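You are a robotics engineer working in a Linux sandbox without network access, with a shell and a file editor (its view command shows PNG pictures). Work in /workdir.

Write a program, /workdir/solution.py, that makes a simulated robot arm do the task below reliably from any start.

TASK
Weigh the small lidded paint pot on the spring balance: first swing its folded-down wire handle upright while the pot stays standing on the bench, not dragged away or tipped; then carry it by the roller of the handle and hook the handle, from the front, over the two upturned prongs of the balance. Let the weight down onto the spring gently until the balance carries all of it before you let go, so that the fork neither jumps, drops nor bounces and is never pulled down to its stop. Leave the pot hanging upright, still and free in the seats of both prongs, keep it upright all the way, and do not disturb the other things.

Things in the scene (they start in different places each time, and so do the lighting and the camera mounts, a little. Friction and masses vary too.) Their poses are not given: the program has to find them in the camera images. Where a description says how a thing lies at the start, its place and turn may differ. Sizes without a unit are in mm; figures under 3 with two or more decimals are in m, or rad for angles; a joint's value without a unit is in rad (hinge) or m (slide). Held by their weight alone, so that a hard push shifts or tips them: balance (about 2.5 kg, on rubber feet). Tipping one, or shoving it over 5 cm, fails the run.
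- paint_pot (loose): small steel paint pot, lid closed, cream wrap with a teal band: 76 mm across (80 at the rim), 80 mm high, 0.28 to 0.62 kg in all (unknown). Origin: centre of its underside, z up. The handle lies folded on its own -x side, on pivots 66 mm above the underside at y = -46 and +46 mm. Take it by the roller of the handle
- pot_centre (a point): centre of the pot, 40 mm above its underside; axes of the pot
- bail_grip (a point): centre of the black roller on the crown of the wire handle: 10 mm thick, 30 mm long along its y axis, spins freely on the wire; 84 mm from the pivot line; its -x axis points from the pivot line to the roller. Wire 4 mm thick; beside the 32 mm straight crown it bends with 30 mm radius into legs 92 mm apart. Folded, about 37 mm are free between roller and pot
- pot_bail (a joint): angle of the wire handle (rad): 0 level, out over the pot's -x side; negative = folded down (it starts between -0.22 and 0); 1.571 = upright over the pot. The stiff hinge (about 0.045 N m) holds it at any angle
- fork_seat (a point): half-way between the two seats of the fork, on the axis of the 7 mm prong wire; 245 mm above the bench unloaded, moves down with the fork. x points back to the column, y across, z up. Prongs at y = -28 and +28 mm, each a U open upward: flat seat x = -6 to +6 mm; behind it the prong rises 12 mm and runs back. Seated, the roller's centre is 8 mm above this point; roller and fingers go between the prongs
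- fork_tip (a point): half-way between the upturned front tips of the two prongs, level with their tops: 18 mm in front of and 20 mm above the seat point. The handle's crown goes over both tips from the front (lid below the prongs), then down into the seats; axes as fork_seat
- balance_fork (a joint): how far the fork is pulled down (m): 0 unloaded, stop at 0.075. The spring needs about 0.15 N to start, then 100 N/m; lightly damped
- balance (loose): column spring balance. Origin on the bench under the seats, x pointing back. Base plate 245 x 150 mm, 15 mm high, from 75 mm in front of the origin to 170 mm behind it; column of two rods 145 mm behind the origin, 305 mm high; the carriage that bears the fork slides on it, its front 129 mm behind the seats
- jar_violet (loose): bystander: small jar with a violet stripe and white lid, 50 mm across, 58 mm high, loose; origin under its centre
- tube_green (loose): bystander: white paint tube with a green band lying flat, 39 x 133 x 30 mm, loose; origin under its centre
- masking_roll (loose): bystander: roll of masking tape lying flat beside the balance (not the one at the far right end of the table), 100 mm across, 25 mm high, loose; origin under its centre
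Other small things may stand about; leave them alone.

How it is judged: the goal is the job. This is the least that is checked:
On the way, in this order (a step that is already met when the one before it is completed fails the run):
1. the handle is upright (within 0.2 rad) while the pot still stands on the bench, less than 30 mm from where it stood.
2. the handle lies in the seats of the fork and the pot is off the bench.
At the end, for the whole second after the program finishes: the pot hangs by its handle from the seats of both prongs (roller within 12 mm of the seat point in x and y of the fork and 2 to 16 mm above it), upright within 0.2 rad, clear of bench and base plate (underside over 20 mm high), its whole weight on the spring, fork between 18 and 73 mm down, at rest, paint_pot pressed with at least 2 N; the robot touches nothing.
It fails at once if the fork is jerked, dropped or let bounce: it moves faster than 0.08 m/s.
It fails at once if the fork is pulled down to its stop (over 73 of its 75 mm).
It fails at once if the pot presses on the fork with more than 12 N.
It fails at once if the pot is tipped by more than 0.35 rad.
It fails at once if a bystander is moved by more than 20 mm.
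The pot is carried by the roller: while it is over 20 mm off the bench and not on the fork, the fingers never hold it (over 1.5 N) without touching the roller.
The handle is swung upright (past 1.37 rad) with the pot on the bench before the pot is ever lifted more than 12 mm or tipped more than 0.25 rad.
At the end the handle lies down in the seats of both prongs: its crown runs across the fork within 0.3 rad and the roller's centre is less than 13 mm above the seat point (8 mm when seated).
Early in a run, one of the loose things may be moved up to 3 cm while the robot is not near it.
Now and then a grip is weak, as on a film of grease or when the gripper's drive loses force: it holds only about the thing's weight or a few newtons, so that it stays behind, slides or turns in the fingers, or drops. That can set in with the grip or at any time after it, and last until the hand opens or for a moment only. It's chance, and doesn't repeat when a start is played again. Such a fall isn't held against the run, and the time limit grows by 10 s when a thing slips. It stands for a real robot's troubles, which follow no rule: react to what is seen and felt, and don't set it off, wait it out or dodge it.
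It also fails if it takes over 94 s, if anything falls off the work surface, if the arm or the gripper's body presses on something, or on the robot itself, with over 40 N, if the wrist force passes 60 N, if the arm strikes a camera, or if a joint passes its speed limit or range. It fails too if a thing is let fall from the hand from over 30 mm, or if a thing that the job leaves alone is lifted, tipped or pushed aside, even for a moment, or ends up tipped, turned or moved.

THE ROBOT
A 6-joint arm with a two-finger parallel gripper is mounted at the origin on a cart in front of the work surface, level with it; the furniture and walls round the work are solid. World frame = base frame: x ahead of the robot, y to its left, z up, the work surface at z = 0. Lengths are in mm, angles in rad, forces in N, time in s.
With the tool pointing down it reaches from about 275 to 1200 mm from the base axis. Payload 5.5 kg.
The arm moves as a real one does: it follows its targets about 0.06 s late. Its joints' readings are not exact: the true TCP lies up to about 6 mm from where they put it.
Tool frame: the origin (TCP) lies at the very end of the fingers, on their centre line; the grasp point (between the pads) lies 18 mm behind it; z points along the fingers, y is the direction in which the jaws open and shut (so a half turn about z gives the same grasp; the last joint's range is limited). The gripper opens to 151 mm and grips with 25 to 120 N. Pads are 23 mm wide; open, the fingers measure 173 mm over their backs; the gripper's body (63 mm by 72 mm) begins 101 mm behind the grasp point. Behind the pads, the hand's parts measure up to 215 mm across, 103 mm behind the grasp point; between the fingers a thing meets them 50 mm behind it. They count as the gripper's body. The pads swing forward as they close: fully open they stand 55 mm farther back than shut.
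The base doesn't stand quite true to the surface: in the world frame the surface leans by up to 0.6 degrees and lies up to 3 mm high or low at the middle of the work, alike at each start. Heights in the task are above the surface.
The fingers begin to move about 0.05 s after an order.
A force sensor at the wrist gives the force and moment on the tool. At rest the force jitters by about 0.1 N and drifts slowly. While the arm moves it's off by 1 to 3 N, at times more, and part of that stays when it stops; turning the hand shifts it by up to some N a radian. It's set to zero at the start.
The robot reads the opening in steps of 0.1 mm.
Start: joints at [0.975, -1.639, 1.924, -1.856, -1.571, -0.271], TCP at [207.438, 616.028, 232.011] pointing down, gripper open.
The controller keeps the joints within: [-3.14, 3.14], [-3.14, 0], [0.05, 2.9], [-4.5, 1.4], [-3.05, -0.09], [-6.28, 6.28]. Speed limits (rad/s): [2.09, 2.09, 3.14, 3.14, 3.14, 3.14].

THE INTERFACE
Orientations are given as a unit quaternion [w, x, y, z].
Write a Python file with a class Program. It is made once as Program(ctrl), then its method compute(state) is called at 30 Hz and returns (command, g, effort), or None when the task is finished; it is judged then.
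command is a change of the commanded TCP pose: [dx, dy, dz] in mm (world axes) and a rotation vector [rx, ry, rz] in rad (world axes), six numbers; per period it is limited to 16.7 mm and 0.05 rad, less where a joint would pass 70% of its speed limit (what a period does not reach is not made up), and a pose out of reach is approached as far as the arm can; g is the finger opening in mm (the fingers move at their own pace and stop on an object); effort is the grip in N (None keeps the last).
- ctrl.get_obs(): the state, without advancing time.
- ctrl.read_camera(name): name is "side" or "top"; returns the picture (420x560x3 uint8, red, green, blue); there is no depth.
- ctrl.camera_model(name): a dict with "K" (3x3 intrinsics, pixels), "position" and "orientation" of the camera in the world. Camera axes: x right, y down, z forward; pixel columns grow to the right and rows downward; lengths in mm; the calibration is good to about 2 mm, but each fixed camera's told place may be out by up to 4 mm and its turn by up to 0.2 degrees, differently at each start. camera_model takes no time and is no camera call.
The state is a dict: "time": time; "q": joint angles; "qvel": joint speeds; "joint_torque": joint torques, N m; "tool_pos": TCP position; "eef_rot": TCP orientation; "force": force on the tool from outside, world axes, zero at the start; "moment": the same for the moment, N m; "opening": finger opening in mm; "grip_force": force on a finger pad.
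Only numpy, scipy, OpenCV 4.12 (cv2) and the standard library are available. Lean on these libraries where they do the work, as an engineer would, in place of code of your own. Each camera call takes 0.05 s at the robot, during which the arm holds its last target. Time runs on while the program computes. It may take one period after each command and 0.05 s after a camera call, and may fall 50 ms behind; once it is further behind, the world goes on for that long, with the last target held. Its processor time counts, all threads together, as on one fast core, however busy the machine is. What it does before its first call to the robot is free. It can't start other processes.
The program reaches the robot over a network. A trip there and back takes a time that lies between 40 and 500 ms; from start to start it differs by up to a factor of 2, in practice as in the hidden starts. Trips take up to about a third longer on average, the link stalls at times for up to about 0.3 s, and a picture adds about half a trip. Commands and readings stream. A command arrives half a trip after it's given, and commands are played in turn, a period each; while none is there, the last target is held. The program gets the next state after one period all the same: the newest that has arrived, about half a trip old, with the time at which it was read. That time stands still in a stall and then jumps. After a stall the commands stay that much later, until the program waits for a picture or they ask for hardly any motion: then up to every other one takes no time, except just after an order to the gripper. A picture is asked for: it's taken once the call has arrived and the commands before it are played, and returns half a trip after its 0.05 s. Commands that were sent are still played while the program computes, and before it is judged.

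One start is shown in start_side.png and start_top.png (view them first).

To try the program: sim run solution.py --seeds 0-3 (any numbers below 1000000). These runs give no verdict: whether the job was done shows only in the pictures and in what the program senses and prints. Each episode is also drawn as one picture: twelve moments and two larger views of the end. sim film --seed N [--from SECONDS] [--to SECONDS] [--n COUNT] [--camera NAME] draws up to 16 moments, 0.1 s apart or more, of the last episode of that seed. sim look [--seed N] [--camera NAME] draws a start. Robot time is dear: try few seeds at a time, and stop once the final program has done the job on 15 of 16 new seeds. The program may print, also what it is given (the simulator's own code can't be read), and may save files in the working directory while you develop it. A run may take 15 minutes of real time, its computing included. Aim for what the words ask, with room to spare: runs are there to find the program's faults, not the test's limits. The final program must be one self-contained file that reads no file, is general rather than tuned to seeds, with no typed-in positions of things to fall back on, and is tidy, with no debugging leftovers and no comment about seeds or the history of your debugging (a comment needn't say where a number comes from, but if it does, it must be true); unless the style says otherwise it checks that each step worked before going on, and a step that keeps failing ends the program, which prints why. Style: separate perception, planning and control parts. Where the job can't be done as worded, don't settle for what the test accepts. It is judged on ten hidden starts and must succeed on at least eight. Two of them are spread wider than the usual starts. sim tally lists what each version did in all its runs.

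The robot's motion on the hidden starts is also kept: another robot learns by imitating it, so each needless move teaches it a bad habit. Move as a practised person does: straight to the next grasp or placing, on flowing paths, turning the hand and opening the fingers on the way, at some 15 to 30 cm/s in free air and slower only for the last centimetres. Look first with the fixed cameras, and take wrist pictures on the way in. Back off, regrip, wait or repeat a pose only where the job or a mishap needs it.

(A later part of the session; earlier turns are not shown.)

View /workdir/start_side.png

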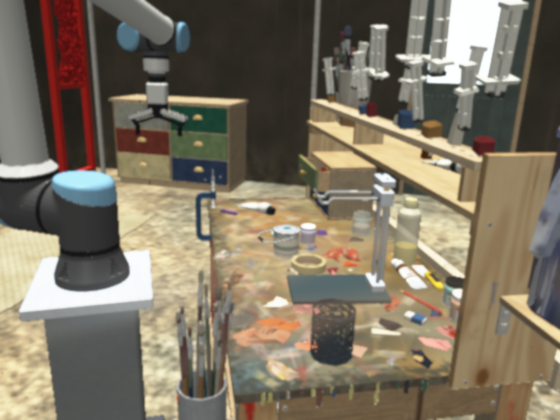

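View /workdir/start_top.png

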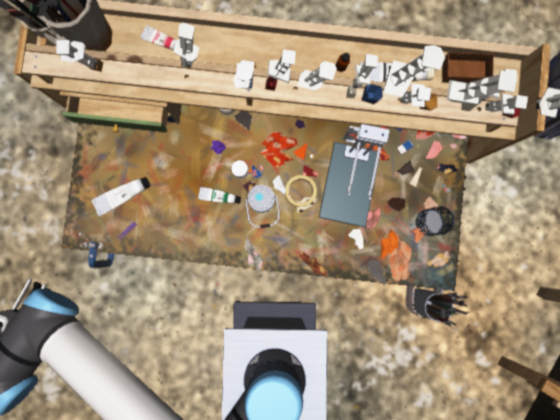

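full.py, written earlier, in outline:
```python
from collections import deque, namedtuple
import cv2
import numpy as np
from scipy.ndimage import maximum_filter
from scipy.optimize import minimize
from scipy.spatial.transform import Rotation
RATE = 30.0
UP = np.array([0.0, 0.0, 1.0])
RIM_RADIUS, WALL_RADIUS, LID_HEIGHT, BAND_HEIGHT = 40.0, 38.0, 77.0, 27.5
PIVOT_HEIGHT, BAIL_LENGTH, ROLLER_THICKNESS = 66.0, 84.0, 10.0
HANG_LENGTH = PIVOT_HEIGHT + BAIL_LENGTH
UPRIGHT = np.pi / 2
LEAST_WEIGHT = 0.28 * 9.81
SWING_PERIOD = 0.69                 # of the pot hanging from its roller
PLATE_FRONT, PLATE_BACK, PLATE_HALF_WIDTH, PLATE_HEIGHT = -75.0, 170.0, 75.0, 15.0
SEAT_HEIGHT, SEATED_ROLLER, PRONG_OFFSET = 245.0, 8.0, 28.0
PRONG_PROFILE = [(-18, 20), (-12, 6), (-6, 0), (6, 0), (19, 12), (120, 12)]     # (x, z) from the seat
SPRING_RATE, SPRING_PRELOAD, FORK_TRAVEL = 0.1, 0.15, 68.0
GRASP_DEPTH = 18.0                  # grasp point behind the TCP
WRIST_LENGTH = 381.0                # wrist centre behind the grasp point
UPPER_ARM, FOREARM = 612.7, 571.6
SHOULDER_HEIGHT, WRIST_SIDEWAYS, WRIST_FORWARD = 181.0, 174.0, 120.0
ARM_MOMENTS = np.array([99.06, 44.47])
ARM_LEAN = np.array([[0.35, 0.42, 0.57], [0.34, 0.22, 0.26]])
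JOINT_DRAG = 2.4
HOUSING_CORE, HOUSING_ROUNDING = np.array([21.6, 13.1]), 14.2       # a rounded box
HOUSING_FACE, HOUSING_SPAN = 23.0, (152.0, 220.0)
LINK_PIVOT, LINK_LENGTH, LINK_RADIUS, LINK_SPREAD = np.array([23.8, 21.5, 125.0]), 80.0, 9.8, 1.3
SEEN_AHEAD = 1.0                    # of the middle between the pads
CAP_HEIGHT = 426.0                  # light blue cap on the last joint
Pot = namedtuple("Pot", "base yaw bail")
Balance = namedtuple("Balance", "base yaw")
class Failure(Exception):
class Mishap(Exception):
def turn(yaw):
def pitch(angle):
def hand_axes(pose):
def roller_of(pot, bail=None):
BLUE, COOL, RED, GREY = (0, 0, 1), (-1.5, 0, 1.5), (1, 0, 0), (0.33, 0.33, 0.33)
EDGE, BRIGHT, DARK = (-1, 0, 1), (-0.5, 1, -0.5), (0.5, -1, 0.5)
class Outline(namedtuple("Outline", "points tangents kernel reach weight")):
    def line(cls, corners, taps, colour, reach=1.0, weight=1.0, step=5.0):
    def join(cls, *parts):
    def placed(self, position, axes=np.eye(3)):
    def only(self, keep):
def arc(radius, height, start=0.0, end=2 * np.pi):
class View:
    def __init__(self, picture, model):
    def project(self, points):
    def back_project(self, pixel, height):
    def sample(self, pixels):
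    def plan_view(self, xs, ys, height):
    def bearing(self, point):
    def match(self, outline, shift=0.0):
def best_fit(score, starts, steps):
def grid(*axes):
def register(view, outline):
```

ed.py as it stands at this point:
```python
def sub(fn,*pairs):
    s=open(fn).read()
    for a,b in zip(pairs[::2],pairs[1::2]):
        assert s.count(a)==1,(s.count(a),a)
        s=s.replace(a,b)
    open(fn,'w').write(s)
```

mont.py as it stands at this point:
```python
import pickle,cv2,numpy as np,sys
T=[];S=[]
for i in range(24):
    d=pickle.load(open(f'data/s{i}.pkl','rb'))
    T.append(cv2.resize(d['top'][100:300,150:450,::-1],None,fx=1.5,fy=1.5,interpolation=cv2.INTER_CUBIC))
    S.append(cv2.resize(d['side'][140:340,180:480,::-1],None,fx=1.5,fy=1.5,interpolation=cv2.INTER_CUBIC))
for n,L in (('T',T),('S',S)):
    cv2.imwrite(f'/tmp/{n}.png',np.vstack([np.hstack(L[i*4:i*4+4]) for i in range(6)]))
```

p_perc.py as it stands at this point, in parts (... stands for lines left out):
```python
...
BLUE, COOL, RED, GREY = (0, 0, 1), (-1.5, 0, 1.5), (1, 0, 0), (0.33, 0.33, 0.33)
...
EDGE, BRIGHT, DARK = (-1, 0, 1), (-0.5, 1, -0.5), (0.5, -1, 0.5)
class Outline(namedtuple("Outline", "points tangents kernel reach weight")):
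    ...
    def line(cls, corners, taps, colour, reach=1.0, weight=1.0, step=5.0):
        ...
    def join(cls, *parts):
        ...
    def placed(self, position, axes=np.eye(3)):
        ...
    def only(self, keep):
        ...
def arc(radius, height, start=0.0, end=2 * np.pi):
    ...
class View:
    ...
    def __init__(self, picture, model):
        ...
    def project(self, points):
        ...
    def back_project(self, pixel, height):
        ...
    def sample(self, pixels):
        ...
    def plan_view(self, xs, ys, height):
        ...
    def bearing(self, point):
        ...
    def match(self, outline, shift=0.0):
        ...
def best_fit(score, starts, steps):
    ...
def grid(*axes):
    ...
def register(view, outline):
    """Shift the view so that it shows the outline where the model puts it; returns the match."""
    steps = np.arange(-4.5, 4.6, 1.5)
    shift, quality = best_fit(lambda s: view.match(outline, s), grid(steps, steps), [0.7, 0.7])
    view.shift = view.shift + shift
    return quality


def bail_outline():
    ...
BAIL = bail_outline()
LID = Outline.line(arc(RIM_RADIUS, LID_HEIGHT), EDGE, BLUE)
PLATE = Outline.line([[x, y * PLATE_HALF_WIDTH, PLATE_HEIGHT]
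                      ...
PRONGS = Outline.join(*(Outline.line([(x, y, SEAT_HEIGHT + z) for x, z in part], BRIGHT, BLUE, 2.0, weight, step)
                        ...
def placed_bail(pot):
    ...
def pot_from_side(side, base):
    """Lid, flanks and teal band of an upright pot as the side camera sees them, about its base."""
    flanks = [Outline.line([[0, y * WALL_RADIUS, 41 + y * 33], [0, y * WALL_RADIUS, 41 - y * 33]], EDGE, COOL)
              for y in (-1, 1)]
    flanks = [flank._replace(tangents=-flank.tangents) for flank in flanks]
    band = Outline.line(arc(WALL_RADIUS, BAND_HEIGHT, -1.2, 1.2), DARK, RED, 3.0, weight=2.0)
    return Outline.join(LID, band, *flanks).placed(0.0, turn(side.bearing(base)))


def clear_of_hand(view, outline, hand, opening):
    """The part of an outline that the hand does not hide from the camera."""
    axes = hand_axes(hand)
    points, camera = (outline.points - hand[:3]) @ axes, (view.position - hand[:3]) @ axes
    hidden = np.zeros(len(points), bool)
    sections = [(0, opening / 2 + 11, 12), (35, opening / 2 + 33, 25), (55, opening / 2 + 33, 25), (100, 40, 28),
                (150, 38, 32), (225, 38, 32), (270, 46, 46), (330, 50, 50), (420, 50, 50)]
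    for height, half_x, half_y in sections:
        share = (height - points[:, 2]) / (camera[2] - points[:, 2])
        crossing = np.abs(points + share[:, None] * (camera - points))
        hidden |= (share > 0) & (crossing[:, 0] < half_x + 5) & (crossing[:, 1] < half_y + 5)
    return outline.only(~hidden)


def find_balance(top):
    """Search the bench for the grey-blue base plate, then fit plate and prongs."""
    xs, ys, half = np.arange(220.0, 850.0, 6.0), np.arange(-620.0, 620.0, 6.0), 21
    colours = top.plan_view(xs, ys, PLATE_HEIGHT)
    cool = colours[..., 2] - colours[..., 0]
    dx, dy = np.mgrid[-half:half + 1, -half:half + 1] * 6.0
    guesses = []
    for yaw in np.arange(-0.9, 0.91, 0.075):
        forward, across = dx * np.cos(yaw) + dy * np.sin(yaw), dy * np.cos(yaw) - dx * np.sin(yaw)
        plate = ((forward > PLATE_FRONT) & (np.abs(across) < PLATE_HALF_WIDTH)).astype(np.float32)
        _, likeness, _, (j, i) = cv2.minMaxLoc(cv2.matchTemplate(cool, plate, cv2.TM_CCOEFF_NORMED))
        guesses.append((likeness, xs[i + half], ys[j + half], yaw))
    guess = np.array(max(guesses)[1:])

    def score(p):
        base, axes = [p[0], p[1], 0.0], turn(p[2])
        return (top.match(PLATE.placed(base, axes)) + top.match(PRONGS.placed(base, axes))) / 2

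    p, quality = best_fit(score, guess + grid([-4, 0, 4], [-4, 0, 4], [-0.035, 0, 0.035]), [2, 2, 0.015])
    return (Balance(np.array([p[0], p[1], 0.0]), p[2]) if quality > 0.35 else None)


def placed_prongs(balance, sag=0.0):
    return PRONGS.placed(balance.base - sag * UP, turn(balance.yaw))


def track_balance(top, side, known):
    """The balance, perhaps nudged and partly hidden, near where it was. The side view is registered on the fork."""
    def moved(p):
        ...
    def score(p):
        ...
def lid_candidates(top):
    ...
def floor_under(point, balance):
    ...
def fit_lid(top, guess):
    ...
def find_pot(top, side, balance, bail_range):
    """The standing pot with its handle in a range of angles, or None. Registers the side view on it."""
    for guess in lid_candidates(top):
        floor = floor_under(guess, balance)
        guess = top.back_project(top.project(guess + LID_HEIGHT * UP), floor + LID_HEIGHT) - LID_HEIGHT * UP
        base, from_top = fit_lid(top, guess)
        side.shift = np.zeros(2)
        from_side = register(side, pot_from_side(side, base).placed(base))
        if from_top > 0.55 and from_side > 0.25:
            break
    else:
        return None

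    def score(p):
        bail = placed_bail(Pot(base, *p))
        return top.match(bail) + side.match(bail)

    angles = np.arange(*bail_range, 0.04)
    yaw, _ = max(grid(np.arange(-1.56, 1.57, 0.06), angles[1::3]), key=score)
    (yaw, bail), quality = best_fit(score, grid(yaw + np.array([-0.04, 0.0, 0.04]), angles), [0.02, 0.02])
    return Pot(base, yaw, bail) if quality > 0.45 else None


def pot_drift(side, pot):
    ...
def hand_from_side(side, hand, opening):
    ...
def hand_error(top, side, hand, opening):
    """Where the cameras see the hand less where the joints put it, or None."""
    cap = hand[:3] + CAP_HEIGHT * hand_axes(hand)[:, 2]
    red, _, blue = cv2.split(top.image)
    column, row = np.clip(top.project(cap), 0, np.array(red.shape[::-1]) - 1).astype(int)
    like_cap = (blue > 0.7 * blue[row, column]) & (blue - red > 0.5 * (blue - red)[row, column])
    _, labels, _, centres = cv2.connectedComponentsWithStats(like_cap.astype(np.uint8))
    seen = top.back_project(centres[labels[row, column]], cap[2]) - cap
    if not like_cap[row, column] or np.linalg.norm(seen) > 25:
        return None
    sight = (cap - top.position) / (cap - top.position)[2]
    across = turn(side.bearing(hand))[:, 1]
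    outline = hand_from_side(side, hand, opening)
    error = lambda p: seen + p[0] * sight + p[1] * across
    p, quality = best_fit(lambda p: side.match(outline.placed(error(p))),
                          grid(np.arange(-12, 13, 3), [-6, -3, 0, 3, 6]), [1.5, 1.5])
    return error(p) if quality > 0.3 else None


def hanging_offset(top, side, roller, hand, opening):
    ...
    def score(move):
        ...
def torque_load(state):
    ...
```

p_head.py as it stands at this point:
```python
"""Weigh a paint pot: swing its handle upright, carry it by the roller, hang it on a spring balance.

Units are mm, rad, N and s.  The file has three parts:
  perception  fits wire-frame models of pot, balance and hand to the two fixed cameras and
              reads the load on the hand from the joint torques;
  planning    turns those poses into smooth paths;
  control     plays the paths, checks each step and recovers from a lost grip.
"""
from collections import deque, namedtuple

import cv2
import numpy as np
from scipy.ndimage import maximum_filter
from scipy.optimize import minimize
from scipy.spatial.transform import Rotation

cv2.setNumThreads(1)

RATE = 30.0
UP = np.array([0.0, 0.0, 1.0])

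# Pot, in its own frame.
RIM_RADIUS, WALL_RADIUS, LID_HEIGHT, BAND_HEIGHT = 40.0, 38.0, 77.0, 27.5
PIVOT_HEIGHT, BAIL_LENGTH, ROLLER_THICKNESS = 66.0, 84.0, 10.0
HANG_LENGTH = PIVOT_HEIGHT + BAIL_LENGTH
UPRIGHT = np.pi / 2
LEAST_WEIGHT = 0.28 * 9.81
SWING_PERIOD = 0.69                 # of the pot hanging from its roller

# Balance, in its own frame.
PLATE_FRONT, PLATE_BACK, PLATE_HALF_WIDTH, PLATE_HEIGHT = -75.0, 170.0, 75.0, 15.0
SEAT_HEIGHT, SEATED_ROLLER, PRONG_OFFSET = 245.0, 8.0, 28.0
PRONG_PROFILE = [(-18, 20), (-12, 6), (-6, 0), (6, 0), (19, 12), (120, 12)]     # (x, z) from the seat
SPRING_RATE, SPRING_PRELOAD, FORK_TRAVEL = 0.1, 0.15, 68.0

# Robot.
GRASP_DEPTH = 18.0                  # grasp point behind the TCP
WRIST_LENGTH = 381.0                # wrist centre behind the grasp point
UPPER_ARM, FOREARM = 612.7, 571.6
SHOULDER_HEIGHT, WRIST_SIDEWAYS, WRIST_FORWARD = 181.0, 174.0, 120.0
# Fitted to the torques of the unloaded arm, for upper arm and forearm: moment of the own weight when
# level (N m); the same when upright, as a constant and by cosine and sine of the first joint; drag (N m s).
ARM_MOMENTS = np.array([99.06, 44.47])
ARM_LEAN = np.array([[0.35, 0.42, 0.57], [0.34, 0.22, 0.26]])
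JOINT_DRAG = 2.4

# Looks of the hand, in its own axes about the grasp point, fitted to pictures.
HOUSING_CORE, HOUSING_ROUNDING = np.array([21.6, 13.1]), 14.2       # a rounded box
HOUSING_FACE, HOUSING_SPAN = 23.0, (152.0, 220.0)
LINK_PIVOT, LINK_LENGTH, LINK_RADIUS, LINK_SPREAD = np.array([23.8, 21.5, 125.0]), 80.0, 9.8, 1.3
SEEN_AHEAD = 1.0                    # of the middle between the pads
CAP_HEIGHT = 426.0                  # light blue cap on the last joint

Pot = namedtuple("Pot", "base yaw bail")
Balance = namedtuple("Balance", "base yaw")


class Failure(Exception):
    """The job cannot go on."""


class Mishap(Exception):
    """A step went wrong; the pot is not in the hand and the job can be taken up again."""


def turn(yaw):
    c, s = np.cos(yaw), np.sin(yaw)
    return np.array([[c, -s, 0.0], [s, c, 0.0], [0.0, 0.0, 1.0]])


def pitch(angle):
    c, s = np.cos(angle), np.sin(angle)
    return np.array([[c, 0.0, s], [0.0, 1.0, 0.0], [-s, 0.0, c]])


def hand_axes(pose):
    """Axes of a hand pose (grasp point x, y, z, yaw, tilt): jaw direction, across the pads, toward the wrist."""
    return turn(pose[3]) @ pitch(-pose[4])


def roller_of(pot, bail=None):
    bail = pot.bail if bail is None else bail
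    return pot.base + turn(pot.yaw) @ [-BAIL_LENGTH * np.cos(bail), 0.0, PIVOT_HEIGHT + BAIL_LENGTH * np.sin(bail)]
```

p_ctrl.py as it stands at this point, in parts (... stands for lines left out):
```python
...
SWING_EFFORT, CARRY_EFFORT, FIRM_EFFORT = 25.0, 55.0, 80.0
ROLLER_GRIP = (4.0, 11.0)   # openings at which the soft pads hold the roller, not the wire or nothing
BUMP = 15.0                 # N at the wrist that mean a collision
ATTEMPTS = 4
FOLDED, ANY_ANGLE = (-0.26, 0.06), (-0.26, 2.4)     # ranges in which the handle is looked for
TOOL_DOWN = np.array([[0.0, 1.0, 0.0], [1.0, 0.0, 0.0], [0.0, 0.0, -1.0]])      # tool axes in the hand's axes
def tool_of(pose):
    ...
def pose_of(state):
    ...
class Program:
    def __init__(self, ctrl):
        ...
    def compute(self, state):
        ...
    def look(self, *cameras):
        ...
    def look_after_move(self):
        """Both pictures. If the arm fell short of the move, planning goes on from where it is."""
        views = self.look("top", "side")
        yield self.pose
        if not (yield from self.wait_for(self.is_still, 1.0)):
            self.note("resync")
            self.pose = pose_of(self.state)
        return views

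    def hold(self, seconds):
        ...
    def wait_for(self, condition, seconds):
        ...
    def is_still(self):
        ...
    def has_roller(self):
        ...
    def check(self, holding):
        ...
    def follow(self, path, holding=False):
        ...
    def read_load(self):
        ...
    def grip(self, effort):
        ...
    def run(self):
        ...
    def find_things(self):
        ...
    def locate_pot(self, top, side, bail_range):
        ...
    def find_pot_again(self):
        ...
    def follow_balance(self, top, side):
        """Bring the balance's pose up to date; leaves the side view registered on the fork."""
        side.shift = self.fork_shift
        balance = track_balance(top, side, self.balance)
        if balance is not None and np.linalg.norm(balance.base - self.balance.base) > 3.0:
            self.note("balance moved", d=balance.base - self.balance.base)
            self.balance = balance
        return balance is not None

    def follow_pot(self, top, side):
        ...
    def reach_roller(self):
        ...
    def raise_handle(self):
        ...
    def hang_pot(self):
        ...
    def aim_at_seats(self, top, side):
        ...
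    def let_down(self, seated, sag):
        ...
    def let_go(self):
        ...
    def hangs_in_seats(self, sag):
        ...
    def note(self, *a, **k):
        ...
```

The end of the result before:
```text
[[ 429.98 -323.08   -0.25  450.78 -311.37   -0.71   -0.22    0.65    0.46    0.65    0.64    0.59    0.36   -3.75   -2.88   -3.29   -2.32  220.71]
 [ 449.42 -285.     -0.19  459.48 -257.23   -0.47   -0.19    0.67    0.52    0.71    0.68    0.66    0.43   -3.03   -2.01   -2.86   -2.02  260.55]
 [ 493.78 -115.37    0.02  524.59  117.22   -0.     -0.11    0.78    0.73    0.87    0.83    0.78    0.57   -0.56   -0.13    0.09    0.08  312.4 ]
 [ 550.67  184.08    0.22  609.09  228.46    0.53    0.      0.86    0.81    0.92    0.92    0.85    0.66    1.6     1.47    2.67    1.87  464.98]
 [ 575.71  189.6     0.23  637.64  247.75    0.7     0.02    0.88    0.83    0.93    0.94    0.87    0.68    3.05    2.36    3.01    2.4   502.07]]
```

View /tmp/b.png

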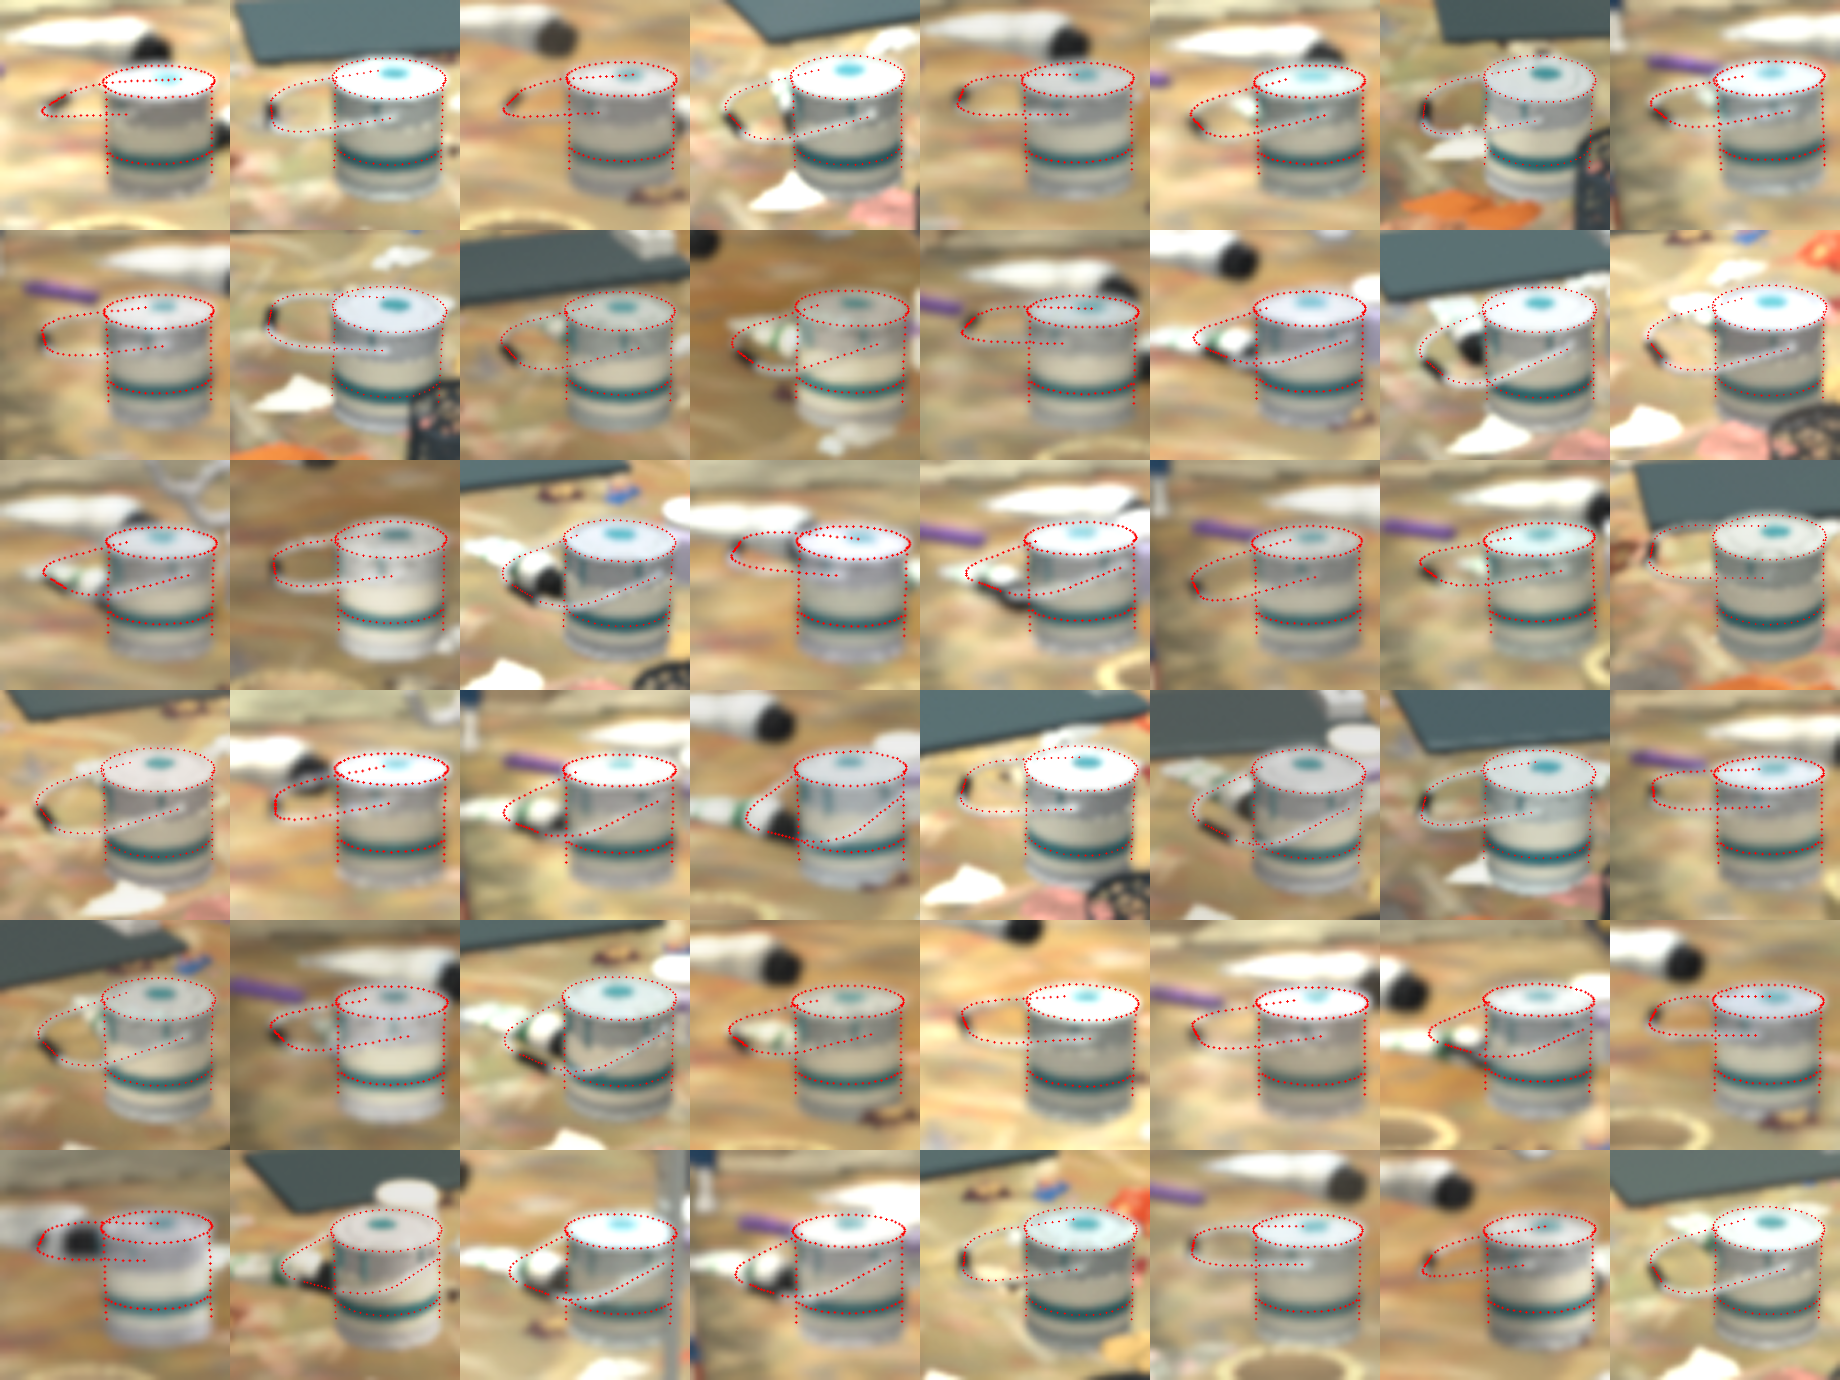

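```bash
cd /workdir; sed -i 's/steps = np.arange(-4.5, 4.6, 1.5)/steps = np.arange(-6.0, 6.1, 1.5)/' p_perc.py; cat p_head.py p_perc.py p_plan.py p_ctrl.py > full.py; cat > t11.py <<'E'
from full import *
import pickle
R=[]
for i in [*range(24),*range(100,148)]:
    d=pickle.load(open(f'data/s{i}.pkl','rb'));top,side=View(d['top'],d['top_m']),View(d['side'],d['side_m']);r=[]
    for g in lid_candidates(top):
        b,q=fit_lid(top,g);side.shift=np.zeros(2);s=register(side,pot_from_side(side,b).placed(b));r+=[q,s,q+s]
    R.append(r)
np.set_printoptions(precision=2,suppress=True,linewidth=200);print(np.percentile(R,[0,5,50,95,100],axis=0))
E
python3 t11.py
```

```text
[[0.65 0.64 1.37 0.22 0.14 0.4  0.21 0.06 0.32]
 [0.74 0.67 1.5  0.23 0.2  0.44 0.23 0.14 0.4 ]
 [0.87 0.83 1.69 0.41 0.31 0.7  0.32 0.27 0.63]
 [0.92 0.92 1.81 0.48 0.45 0.91 0.47 0.42 0.88]
 [0.94 0.94 1.86 0.49 0.47 0.94 0.47 0.46 0.93]]
```

```bash
cd /workdir; python3 - <<'E'
from ed import sub
sub('p_perc.py',"if from_top > 0.55 and from_side > 0.25:","if from_top + from_side > 1.1:",
"def clear_of_hand(view, outline, hand, opening):","def clear_of_hand(view, outline, hand, opening):",
"    sections = [(0,","    # Height above the grasp point, half size along the jaws and across them.\n    sections = [(0,",
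'''    flanks = [Outline.line([[0, y * WALL_RADIUS, 41 + y * 33], [0, y * WALL_RADIUS, 41 - y * 33]], EDGE, COOL)
              for y in (-1, 1)]
    flanks = [flank._replace(tangents=-flank.tangents) for flank in flanks]
''','''    flanks = [Outline.line([[0, -WALL_RADIUS, 74], [0, -WALL_RADIUS, 8]], EDGE, COOL),
              Outline.line([[0, WALL_RADIUS, 8], [0, WALL_RADIUS, 74]], EDGE, COOL)]
''','''    cap = hand[:3] + CAP''','''    # The top camera gives the line of sight to the wrist's cap, the side camera height and place across it.
    cap = hand[:3] + CAP''',
'''    error = lambda p: seen + p[0] * sight + p[1] * across
''','''
    def error(p):
        return seen + p[0] * sight + p[1] * across

''',"    return (Balance(np.array([p[0], p[1], 0.0]), p[2]) if quality > 0.35 else None)","    return Balance(np.array([p[0], p[1], 0.0]), p[2]) if quality > 0.35 else None",
"def placed_prongs(balance, sag=0.0):\n    return PRONGS.placed(balance.base - sag * UP, turn(balance.yaw))","def placed_prongs(balance):\n    return PRONGS.placed(balance.base, turn(balance.yaw))")
sub('p_head.py',"# Pot, in its own frame.","# Pot, in its own frame; lid and band at the heights at which they show in pictures.","A step went wrong; the pot is not in the hand and the job can be taken up again.","A step went wrong while the pot was not aloft in the hand; the job can be taken up again.")
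E
cat > mk.sh <<'E'
cd /workdir; cat p_head.py p_perc.py p_plan.py p_ctrl.py | grep -v 'self.note(' | python3 -c "
import sys;s=sys.stdin.read();s=s[:s.index('    def note(')].rstrip()+'\n';open('solution.py','w').write(s)"; python3 -c "import solution"
E
bash mk.sh; awk 'length>120' solution.py; sed -n '/^# Planning/,$p' solution.py
python3 - <<'E'
from full import *;import pickle
for i in range(100,148):
    d=pickle.load(open(f'data/s{i}.pkl','rb'));top,side=View(d['top'],d['top_m']),View(d['side'],d['side_m']);b=find_balance(top);p=find_pot(top,side,b,FOLDED)
    if b.base[0]<450 or p.yaw>.6 or p.base[0]>630 or b.base[1]<-300: print(i,b,p)
E
```

```text
# Planning.  A pose is (x, y, z of the grasp point, yaw, tilt); a path has one pose per period.
# ---------------------------------------------------------------------------------------------

TILT = 0.25                 # leans the hand toward the robot: knuckles clear the rim, the top camera sees the lid
LEAST_WRIST_RADIUS = 290.0  # from the base axis
HOVER = 65.0
OPEN, EASED = 32.0, 12.0    # finger openings: round the roller, and loosely guiding it
SWING_DEPTH, CARRY_DEPTH = -6.0, 2.0    # roller behind the grasp point
EASE_ANGLE = 0.55           # the grip is eased this far before upright
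ARC_LEAD = 0.045            # the arc is laid out from this much below the handle's angle
STAGING = np.array([-60.0, 0.0, SEAT_HEIGHT + 38.0])    # roller before the fork, in the balance's frame
LOWERING_SPEED = 28.0


def wrist_of(pose):
    return pose[:3] + WRIST_LENGTH * hand_axes(pose)[:, 2]


def base_and_shoulder(pose):
    """The angles of the two slowest joints, near enough to time a path by."""
    x, y, z = wrist_of(pose)
    out = np.sqrt(max(x * x + y * y - WRIST_SIDEWAYS ** 2, 1.0))
    forward, up = out - WRIST_FORWARD * np.cos(pose[4]), z - SHOULDER_HEIGHT - WRIST_FORWARD * np.sin(pose[4])
    span = np.hypot(forward, up)
    fold = np.arccos(np.clip((UPPER_ARM ** 2 + span ** 2 - FOREARM ** 2) / (2 * UPPER_ARM * span), -1.0, 1.0))
    return np.arctan2(y, x) - np.arctan2(WRIST_SIDEWAYS, out), np.arctan2(up, forward) + fold


def with_room(pose):
    """The pose, tilted no further than keeps the wrist away from the robot's base."""
    for tilt in np.linspace(pose[4], 0.0, 26):
        pose = np.r_[pose[:4], tilt]
        if np.linalg.norm(wrist_of(pose)[:2]) > LEAST_WRIST_RADIUS:
            break
    return pose


def pose_for(roller, yaw, depth=0.0):
    """Hand pose that has the roller at the given depth."""
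    return backed_off(with_room(np.r_[roller, yaw, TILT]), -depth)


def backed_off(pose, distance):
    return shifted(pose, distance * hand_axes(pose)[:, 2])


def shifted(pose, move):
    return pose + np.r_[move, 0.0, 0.0]


def smoothed(samples, *windows):
    """Moving averages (in s) that ramp speeds and round corners; one of SWING_PERIOD leaves no swing."""
    for window in windows:
        count = max(1, round(window * RATE))
        padded = np.pad(samples, ((count - 1, count - 1), (0, 0)), mode="edge")
        samples = np.lib.stride_tricks.sliding_window_view(padded, count, axis=0).mean(axis=2)
    return samples


def flow(waypoints, speeds, blend=0.45):
    """Path through waypoints, each leg at its own speed unless the turning of hand or joints holds it back."""
    pieces = 12
    poses = np.vstack([np.linspace(a, b, pieces, endpoint=False) for a, b in zip(waypoints, waypoints[1:])]
                      + [waypoints[-1]])
    moves = np.abs(np.diff(poses, axis=0))
    joint_moves = np.abs(np.diff([base_and_shoulder(pose) for pose in poses], axis=0))
    speeds = np.repeat(np.broadcast_to(speeds, len(waypoints) - 1), pieces)
    durations = np.max([np.linalg.norm(moves[:, :3], axis=1) / speeds, moves[:, 3] / 0.9, moves[:, 4] / 0.5,
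                        joint_moves.max(axis=1) / 1.05], axis=0)
    times = np.r_[0.0, np.cumsum(durations + 1e-5)]
    ticks = np.arange(int(times[-1] * RATE) + 2) / RATE
    samples = np.stack([np.interp(ticks, times, column) for column in poses.T], axis=1)
    return smoothed(samples, blend, 0.15)[1:]


def round_the_fork(start, goal, balance, front, half_width):
    """Waypoints from start to goal that stay out of the strip behind `front` that holds fork and column."""
    axes = turn(balance.yaw)
    a, b = (start[:3] - balance.base) @ axes, (goal[:3] - balance.base) @ axes
    corners = [np.array([front, np.clip(end[1], -half_width, half_width), 0.0]) for end in (a, b)]

    def is_clear(via):
        route = [a, *via, b]
        x, y, _ = np.vstack([np.linspace(p, q, 30) for p, q in zip(route, route[1:])]).T
        return not np.any((x > front + 1) & (np.abs(y) < half_width - 1))

    via = next((via for via in ([], corners[1:], corners[:1]) if is_clear(via)), corners)
    places = np.array([start[:3], *(balance.base + axes @ corner for corner in via), goal[:3]])
    progress = np.r_[0.0, np.cumsum(np.linalg.norm(np.diff(places[:, :2], axis=0), axis=1) + 1e-6)]
    waypoints = start + np.outer(progress / progress[-1], goal - start)
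    waypoints[:, :2] = places[:, :2]
    return waypoints


def is_nearly_upright(bail):
    return np.abs(UPRIGHT - bail) < EASE_ANGLE


def grasp_pose(pot):
    return pose_for(roller_of(pot), pot.yaw, CARRY_DEPTH if is_nearly_upright(pot.bail) else SWING_DEPTH)


def is_under_fork(pot, balance):
    x, y, _ = (roller_of(pot) - balance.base) @ turn(balance.yaw)
    return x > -45.0 and abs(y) < 75.0


def plan_transit(start, goal, balance):
    """A move of the empty hand, bowed out round the robot's base and tilting on its last part."""
    route = round_the_fork(start, goal, balance, -100.0, 115.0)
    poses = np.vstack([np.linspace(a, b, 6)[1:] for a, b in zip(route, route[1:])])
    to_go = np.linalg.norm(poses[:, :3] - goal[:3], axis=1)
    poses[:, 4] = np.interp(to_go / (np.linalg.norm(goal[:3] - start[:3]) + 1e-6), [0.0, 0.4], [goal[4], start[4]])
    poses[:-1, :2] *= np.maximum(1.0, (LEAST_WRIST_RADIUS + 15.0) / np.linalg.norm(poses[:-1, :2], axis=1))[:, None]
    return flow([start, *map(with_room, poses[:-1]), goal], 280.0, 0.55)


def plan_swing(pot):
    """Path and openings that take the roller along its arc to upright.

    On the steep part of the arc the roller is gripped and led a little high, because a push along the
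    handle would tip a light pot there.  On the flat part the fingers only guide it, so that an error
    in height does no harm, and slide down to the carrying grip.
    """
    start = grasp_pose(pot)
    first = pot.bail if is_nearly_upright(pot.bail) else pot.bail - ARC_LEAD * np.sign(UPRIGHT - pot.bail)
    angles = np.linspace(first, UPRIGHT, max(int(abs(UPRIGHT - first) / 1.1 * RATE), 4))
    angles = smoothed(angles[:, None], 0.4, 0.15)[:, 0]
    path = np.array([shifted(start, roller_of(pot, angle) - roller_of(pot, first)) for angle in angles])
    eased = is_nearly_upright(angles)
    slide = smoothed((np.cumsum(eased) > 4)[:, None].astype(float), 0.45, 0.15)[:len(angles)]
    end = backed_off(np.r_[roller_of(pot, UPRIGHT), start[3:]], -CARRY_DEPTH)
    return path + slide / slide[-1] * (end - path[-1]), np.where(eased, EASED, 0.0)


def staging_pose(balance):
    return pose_for(balance.base + turn(balance.yaw) @ STAGING, balance.yaw, CARRY_DEPTH)


def plan_carry(start, balance):
    """Up clear of the other things, and round to the front of the fork."""
    route = round_the_fork(shifted(start, 95.0 * UP), staging_pose(balance), balance, STAGING[0], 125.0)
    waypoints = np.vstack([start, route])
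    speeds = [150.0]
    for a, b in zip(waypoints[1:], waypoints[2:]):
        # A stall of the link jolts the arm; the pot can swing only along the jaws, so that speed is kept lower.
        heading = (b - a)[:3] / (np.linalg.norm((b - a)[:3]) + 1e-9)
        along_jaws = max(abs(heading @ turn(pose[3])[:, 0]) for pose in (a, b))
        speeds.append(min(220.0, 110.0 / max(along_jaws, 1e-3)))
    return flow(waypoints, np.array(speeds), SWING_PERIOD)


def plan_hook(start, seated):
    """Over the tips and on straight down at LOWERING_SPEED; control ends the descent."""
    above = shifted(seated, (STAGING[2] - SEAT_HEIGHT - SEATED_ROLLER - 2.0) * UP)
    return flow([start, above, shifted(seated, -2 * FORK_TRAVEL * UP)], np.array([80.0, LOWERING_SPEED]), SWING_PERIOD)


def plan_unhook(start, staging):
    """Up with the fork until it is unloaded, and back out over the tips."""
    above = shifted(start, (staging[2] - start[2]) * UP)
    return flow([start, above, staging], np.array([LOWERING_SPEED, 80.0]), SWING_PERIOD)


def plan_withdrawal(start):
    """Up off the roller and back toward the robot."""
    away = backed_off(start, 70.0)
    aside = away[:3] - turn(away[3]) @ [80.0, 0.0, 0.0]
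    aside[:2] *= max(1.0, (LEAST_WRIST_RADIUS + 30.0) / np.linalg.norm(aside[:2]))
    return flow([start, away, pose_for(aside, away[3])], 180.0)


def plan_stop(start, step, periods=10):
    """Brake from a step per period to rest."""
    return start + np.outer(np.cumsum(np.linspace(1.0, 0.0, periods + 1)[1:]), step)


# ---------------------------------------------------------------------------------------------
# Control.  Steps are generators that yield one pose per period.
# ---------------------------------------------------------------------------------------------

SWING_EFFORT, CARRY_EFFORT, FIRM_EFFORT = 25.0, 55.0, 80.0
ROLLER_GRIP = (4.0, 11.0)   # openings at which the soft pads hold the roller, not the wire or nothing
BUMP = 15.0                 # N at the wrist that mean a collision
ATTEMPTS = 4
FOLDED, ANY_ANGLE = (-0.26, 0.06), (-0.26, 2.4)     # ranges in which the handle is looked for
TOOL_DOWN = np.array([[0.0, 1.0, 0.0], [1.0, 0.0, 0.0], [0.0, 0.0, -1.0]])      # tool axes in the hand's axes


def tool_of(pose):
    """TCP position and orientation."""
    return backed_off(pose, -GRASP_DEPTH)[:3], Rotation.from_matrix(hand_axes(pose) @ TOOL_DOWN)


def pose_of(state):
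    jaws, _, back = (Rotation.from_quat(state["eef_rot"], scalar_first=True).as_matrix() @ TOOL_DOWN).T
    return np.r_[state["tool_pos"] + GRASP_DEPTH * back, np.arctan2(jaws[1], jaws[0]), np.arcsin(jaws[2])]


class Program:
    def __init__(self, ctrl):
        self.ctrl = ctrl
        self.state = ctrl.get_obs()
        self.pose = pose_of(self.state)     # as commanded
        self.home = self.pose
        self.step = np.zeros(5)             # its last change
        self.opening, self.effort = self.state["opening"], SWING_EFFORT
        self.forces = deque(maxlen=5)
        self.tare = 0.0
        self.error = np.zeros(3)            # the hand as the cameras see it less the commanded pose
        self.balance = self.pot = None
        self.fork_shift = self.pot_shift = None     # register the side view on the one or the other
        self.job = self.run()

    def compute(self, state):
        self.state = state
        self.forces.append(np.linalg.norm(state["force"]))
        pose = next(self.job, None)
        if pose is None:
            return None
        (old_place, old_turn), (place, rotation) = tool_of(self.pose), tool_of(pose)
        self.step, self.pose = pose - self.pose, pose
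        return np.r_[place - old_place, (rotation * old_turn.inv()).as_rotvec()], self.opening, self.effort

    # Elementary actions

    def look(self, *cameras):
        return [View(self.ctrl.read_camera(name), self.ctrl.camera_model(name)) for name in cameras]

    def look_after_move(self):
        """Both pictures. If the arm fell short of the move, planning goes on from where it is."""
        views = self.look("top", "side")
        yield self.pose
        if not (yield from self.wait_for(self.is_still, 1.0)):
            self.pose = pose_of(self.state)
        return views

    def hold(self, seconds):
        for _ in range(round(seconds * RATE)):
            yield self.pose

    def wait_for(self, condition, seconds):
        for _ in range(round(seconds * RATE)):
            if condition():
                return True
            yield self.pose
        return condition()

    def is_still(self):
        give = 0.8 + 0.25 * abs(torque_load(self.state) - self.tare)    # the arm yields a little to a load
        return (np.abs(self.state["qvel"]).max() < 0.004
                and np.linalg.norm(pose_of(self.state)[:3] - self.pose[:3]) < give)

    def has_roller(self):
        return ROLLER_GRIP[0] < self.state["opening"] < ROLLER_GRIP[1]

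    def check(self, holding):
        """Brake and give up the step after a collision or when the roller is gone."""
        lost = holding and self.state["opening"] < ROLLER_GRIP[0]
        if lost or min(self.forces) > BUMP:
            yield from plan_stop(self.pose, self.step, 8 if lost else 2)
            if self.effort > SWING_EFFORT and self.has_roller():
                raise Failure("the carried pot ran into something")
            raise Mishap("the roller slipped out of the fingers" if lost else "the hand ran into something")
        if holding and self.effort == CARRY_EFFORT and self.state["grip_force"] < 0.5 * CARRY_EFFORT:
            self.effort = FIRM_EFFORT

    def follow(self, path, holding=False):
        for pose in path:
            yield from self.check(holding)
            yield pose

    def read_load(self):
        """Weight on the hand, once the arm is at rest and the reading steady."""
        loads, last_time = deque(maxlen=5), None
        for _ in range(round(3.0 * RATE)):
            if self.state["time"] != last_time and self.is_still():
                loads.append(torque_load(self.state) - self.tare)
                if len(loads) == loads.maxlen and np.ptp(loads) < 0.16:
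                    break
            last_time = self.state["time"]
            yield self.pose
        if not loads:
            raise Failure("the arm does not come to rest where it was sent")
        return float(np.median(loads))

    def grip(self, effort):
        """Close on the roller; a grip that is felt to be weak is opened and taken again."""
        for _ in range(2):
            self.opening, self.effort = 0.0, effort
            yield self.pose
            yield from self.wait_for(lambda: self.state["grip_force"] > 0.6 * effort, 1.2)
            if not self.has_roller():
                raise Mishap(f"the fingers closed to {self.state['opening']:.1f} mm, not on the roller")
            if self.state["grip_force"] > 0.6 * effort:
                return
            self.opening = OPEN
            yield from self.hold(0.4)
        raise Mishap("the grip stays weak")

    # The job

    def run(self):
        try:
            self.find_things()
            for _ in range(ATTEMPTS):
                try:
                    yield from self.reach_roller()
                    yield from self.raise_handle()
                    yield from self.hang_pot()
                    return
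                except Mishap as mishap:
                    print(f"{self.state['time']:.1f} s: {mishap}")
                yield from self.find_pot_again()
            raise Failure(f"no success in {ATTEMPTS} attempts")
        except Failure as failure:
            print(f"Stopped: {failure}")

    def find_things(self):
        for _ in range(3):
            top, side = self.look("top", "side")
            self.balance = find_balance(top)
            if self.balance is not None:
                register(side, placed_prongs(self.balance))
                self.fork_shift = side.shift
                if self.locate_pot(top, side, FOLDED):
                    return
        raise Failure("no standing pot in sight" if self.balance else "no balance in sight")

    def locate_pot(self, top, side, bail_range):
        self.pot = find_pot(top, side, self.balance, bail_range)
        self.pot_shift = side.shift
        return self.pot is not None

    def find_pot_again(self):
        """Let go, draw back until the cameras see the pot, and find it with its handle at any angle."""
        self.opening = OPEN
        yield from self.hold(0.3)
        yield from plan_withdrawal(self.pose)
        if not self.locate_pot(*(yield from self.look_after_move()), ANY_ANGLE):
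            yield from plan_transit(self.pose, self.home, self.balance)
            if not self.locate_pot(*(yield from self.look_after_move()), ANY_ANGLE):
                raise Failure("no standing pot in sight")

    def follow_balance(self, top, side):
        """Bring the balance's pose up to date; leaves the side view registered on the fork."""
        side.shift = self.fork_shift
        balance = track_balance(top, side, self.balance)
        if balance is not None and np.linalg.norm(balance.base - self.balance.base) > 3.0:
            self.balance = balance
        return balance is not None

    def follow_pot(self, top, side):
        """Bring the pot's pose up to date; if it has stayed, the earlier, unhindered view of the handle counts."""
        known = self.pot
        if not self.locate_pot(top, side, (known.bail - 0.08, known.bail + 0.09)):
            raise Mishap("the pot is not made out from close by")
        moved = np.linalg.norm(self.pot.base - known.base)
        if moved > 50.0:
            raise Mishap("the pot is not where it was seen")
        if moved < 2.5 and abs(self.pot.yaw - known.yaw) < 0.1:
            self.pot = known

    def reach_roller(self):
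        """Go to the roller, with a second look on the way in for moved things and for the hand's error."""
        if is_under_fork(self.pot, self.balance):
            raise Failure("the pot stands under the fork, where the hand has no room")
        self.opening, self.effort = OPEN, SWING_EFFORT
        yield from self.follow(plan_transit(self.pose, backed_off(grasp_pose(self.pot), HOVER), self.balance))
        top, side = yield from self.look_after_move()
        self.follow_balance(top, side)
        if self.pot.bail < FOLDED[1] + 0.2:     # over a raised handle the hand hides the lid
            self.follow_pot(top, side)
        side.shift = self.pot_shift
        error = hand_error(top, side, self.pose, OPEN)
        if error is None:
            raise Mishap("the hand is not made out")
        self.error = error
        self.tare += yield from self.read_load()
        grasp = shifted(grasp_pose(self.pot), -error)
        yield from self.follow(flow([self.pose, backed_off(grasp, 35.0), grasp], np.array([120.0, 70.0]), 0.3))

    def raise_handle(self):
        if not is_nearly_upright(self.pot.bail):
            yield from self.grip(SWING_EFFORT)
        for pose, opening in zip(*plan_swing(self.pot)):
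            yield from self.check(holding=True)
            self.opening = opening
            yield shifted(pose, -self.error)
        self.opening, self.effort = 0.0, CARRY_EFFORT
        yield from self.hold(0.1)
        side, = self.look("side")
        yield from self.grip(CARRY_EFFORT)
        side.shift = self.pot_shift
        drift = pot_drift(side, self.pot)
        if drift is None or not -13.0 < drift < 8.0:
            raise Mishap("the pot gave way, so the handle is not upright")
        side.shift = self.fork_shift
        if side.match(placed_prongs(self.balance)) < 0.3:
            self.follow_balance(*self.look("top"), side)

    def hang_pot(self):
        carry = plan_carry(shifted(self.pose, self.error), self.balance)
        yield from self.follow(shifted(carry, -self.error), holding=True)
        for _ in range(3):
            top, side = yield from self.look_after_move()
            weight = yield from self.read_load()
            yield from self.check(holding=True)
            if weight < 0.7 * LEAST_WEIGHT:
                raise Mishap(f"only {weight:.1f} N hang from the hand")
            staging, seated = self.pose, self.aim_at_seats(top, side)
            sag = (weight - SPRING_PRELOAD) / SPRING_RATE
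            yield from self.let_down(seated, sag)
            if abs(seated[2] - self.pose[2] - sag) < 5.0 or not self.has_roller() or self.hangs_in_seats(sag):
                break
            print(f"{self.state['time']:.1f} s: the handle missed the seats")
            yield from self.follow(plan_unhook(self.pose, staging), holding=True)
        else:
            raise Failure("the handle does not go into the seats")
        yield from self.let_go()
        if not self.hangs_in_seats(sag):
            raise Mishap("the pot is not seen hanging from the seats")
        print(f"The pot hangs on the balance: {weight / 9.81:.2f} kg, fork about {sag:.0f} mm down.")

    def aim_at_seats(self, top, side):
        """The pose that puts the roller, as it now lies in the hand, into the seats of the unloaded fork."""
        self.follow_balance(top, side)
        register(side, placed_prongs(self.balance))
        self.fork_shift = side.shift
        opening = self.state["opening"]
        error = hand_error(top, side, self.pose, opening)
        hand = shifted(self.pose, self.error if error is None else error)
        _, across, back = hand_axes(hand).T
        roller = hand[:3] + CARRY_DEPTH * back
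        slip = hanging_offset(top, side, roller, hand, opening)
        if slip is not None:
            roller = roller + slip[2] / back[2] * back + slip @ across * across
        return shifted(self.pose, self.balance.base + (SEAT_HEIGHT + SEATED_ROLLER) * UP - roller)

    def let_down(self, seated, sag):
        """Hook the handle on and sink with the fork until the hand bears nothing."""
        lowest = seated[2] - FORK_TRAVEL
        level = seated[2] - sag             # where the spring bears it all
        levels = deque(maxlen=11)
        for pose in plan_hook(self.pose, seated):
            height = pose_of(self.state)[2]
            if height < seated[2]:
                levels.append(height - (torque_load(self.state) - self.tare) / SPRING_RATE)
            yield from self.check(holding=not levels)
            if len(levels) > 4:
                level = np.median(levels)
            remaining = self.pose[2] - max(level, lowest)
            if remaining < 5.0 or not self.has_roller():
                break
            yield pose
        yield from plan_stop(self.pose, np.array([0.0, 0.0, -np.clip(remaining, 2.0, 5.0) / 4.5, 0.0, 0.0]))
        for _ in range(4):
            load = yield from self.read_load()
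            target = max(self.pose[2] - load / SPRING_RATE, lowest)
            if abs(target - self.pose[2]) < 1.5 or not self.has_roller():
                return
            yield from flow([self.pose, shifted(self.pose, (target - self.pose[2]) * UP)], 20.0, 0.2)
        raise Failure(f"the spring does not take up the pot, {load:.1f} N are left")

    def let_go(self):
        """The pads are soft, so opening slowly hands over what little load is left without a jerk."""
        touching = max(self.state["opening"], ROLLER_THICKNESS - 0.6)
        for opening in np.r_[np.linspace(self.state["opening"], touching, 6),
                             np.linspace(touching, ROLLER_THICKNESS + 1.0, 27)]:
            self.opening = opening
            yield self.pose
        self.opening = OPEN
        yield from self.hold(0.2)
        yield from self.follow(flow([self.pose, backed_off(self.pose, 70.0)], 150.0))

    def hangs_in_seats(self, sag):
        top, side = self.look("top", "side")
        side.shift = self.fork_shift
        roller = self.balance.base + (SEAT_HEIGHT + SEATED_ROLLER - sag) * UP
        offset = hanging_offset(top, side, roller, self.pose, self.state["opening"])
        return offset is not None and np.all(np.abs(offset @ turn(self.balance.yaw)) < [9.0, 12.0, 6.0])
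108 Balance(base=array([ 510.32863007, -323.07734372,    0.        ]), yaw=np.float64(0.19284361167272365)) Pot(base=array([469.75979614, 180.55140686,   0.        ]), yaw=np.float64(-0.08959411621093627), bail=np.float64(-0.06314910888671872))
116 Balance(base=array([ 447.95230547, -284.35491595,    0.        ]), yaw=np.float64(0.015100324270546993)) Pot(base=array([558.23681641, 202.05957031,   0.        ]), yaw=np.float64(0.25550781250000154), bail=np.float64(-0.10335937499999998))
117 Balance(base=array([ 429.97865782, -274.91271841,    0.        ]), yaw=np.float64(-0.06524509107372742)) Pot(base=array([542.43241119,   6.80513   ,   0.        ]), yaw=np.float64(-0.1868015289306629), bail=np.float64(-0.09836444854736326))
126 Balance(base=array([ 444.09483209, -149.14524503,    0.        ]), yaw=np.float64(0.21736188843274337)) Pot(base=array([461.13134766, 210.3762207 ,   0.        ]), yaw=np.float64(0.47560546875000176), bail=np.float64(-0.18285156249999998))
127 Balance(base=array([ 470.15334534, -162.42315129,    0.        ]), yaw=np.float64(0.1465847992502653)) Pot(base=array([578.61463165, 116.52552795,   0.        ]), yaw=np.float64(0.665555419921877), bail=np.float64(-0.18488525390625))
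138 Balance(base=array([458.22507589, -71.88120813,   0.        ]), yaw=np.float64(-0.16726977892279918)) Pot(base=array([637.63867187, 183.79589844,   0.        ]), yaw=np.float64(0.5087109375000018), bail=np.float64(-0.08570312499999998))
141 Balance(base=array([532.76304801, 156.02758771,   0.        ]), yaw=np.float64(0.09142907570756571)) Pot(base=array([ 484.51611328, -141.60058594,    0.        ]), yaw=np.float64(0.6951147460937519), bail=np.float64(-0.008325195312499962))
142 Balance(base=array([ 452.15913452, -161.00266107,    0.        ]), yaw=np.float64(0.07141030051063346)) Pot(base=array([633.87693787,  73.27068329,   0.        ]), yaw=np.float64(0.4529785156250017), bail=np.float64(-0.1769091796875))
```

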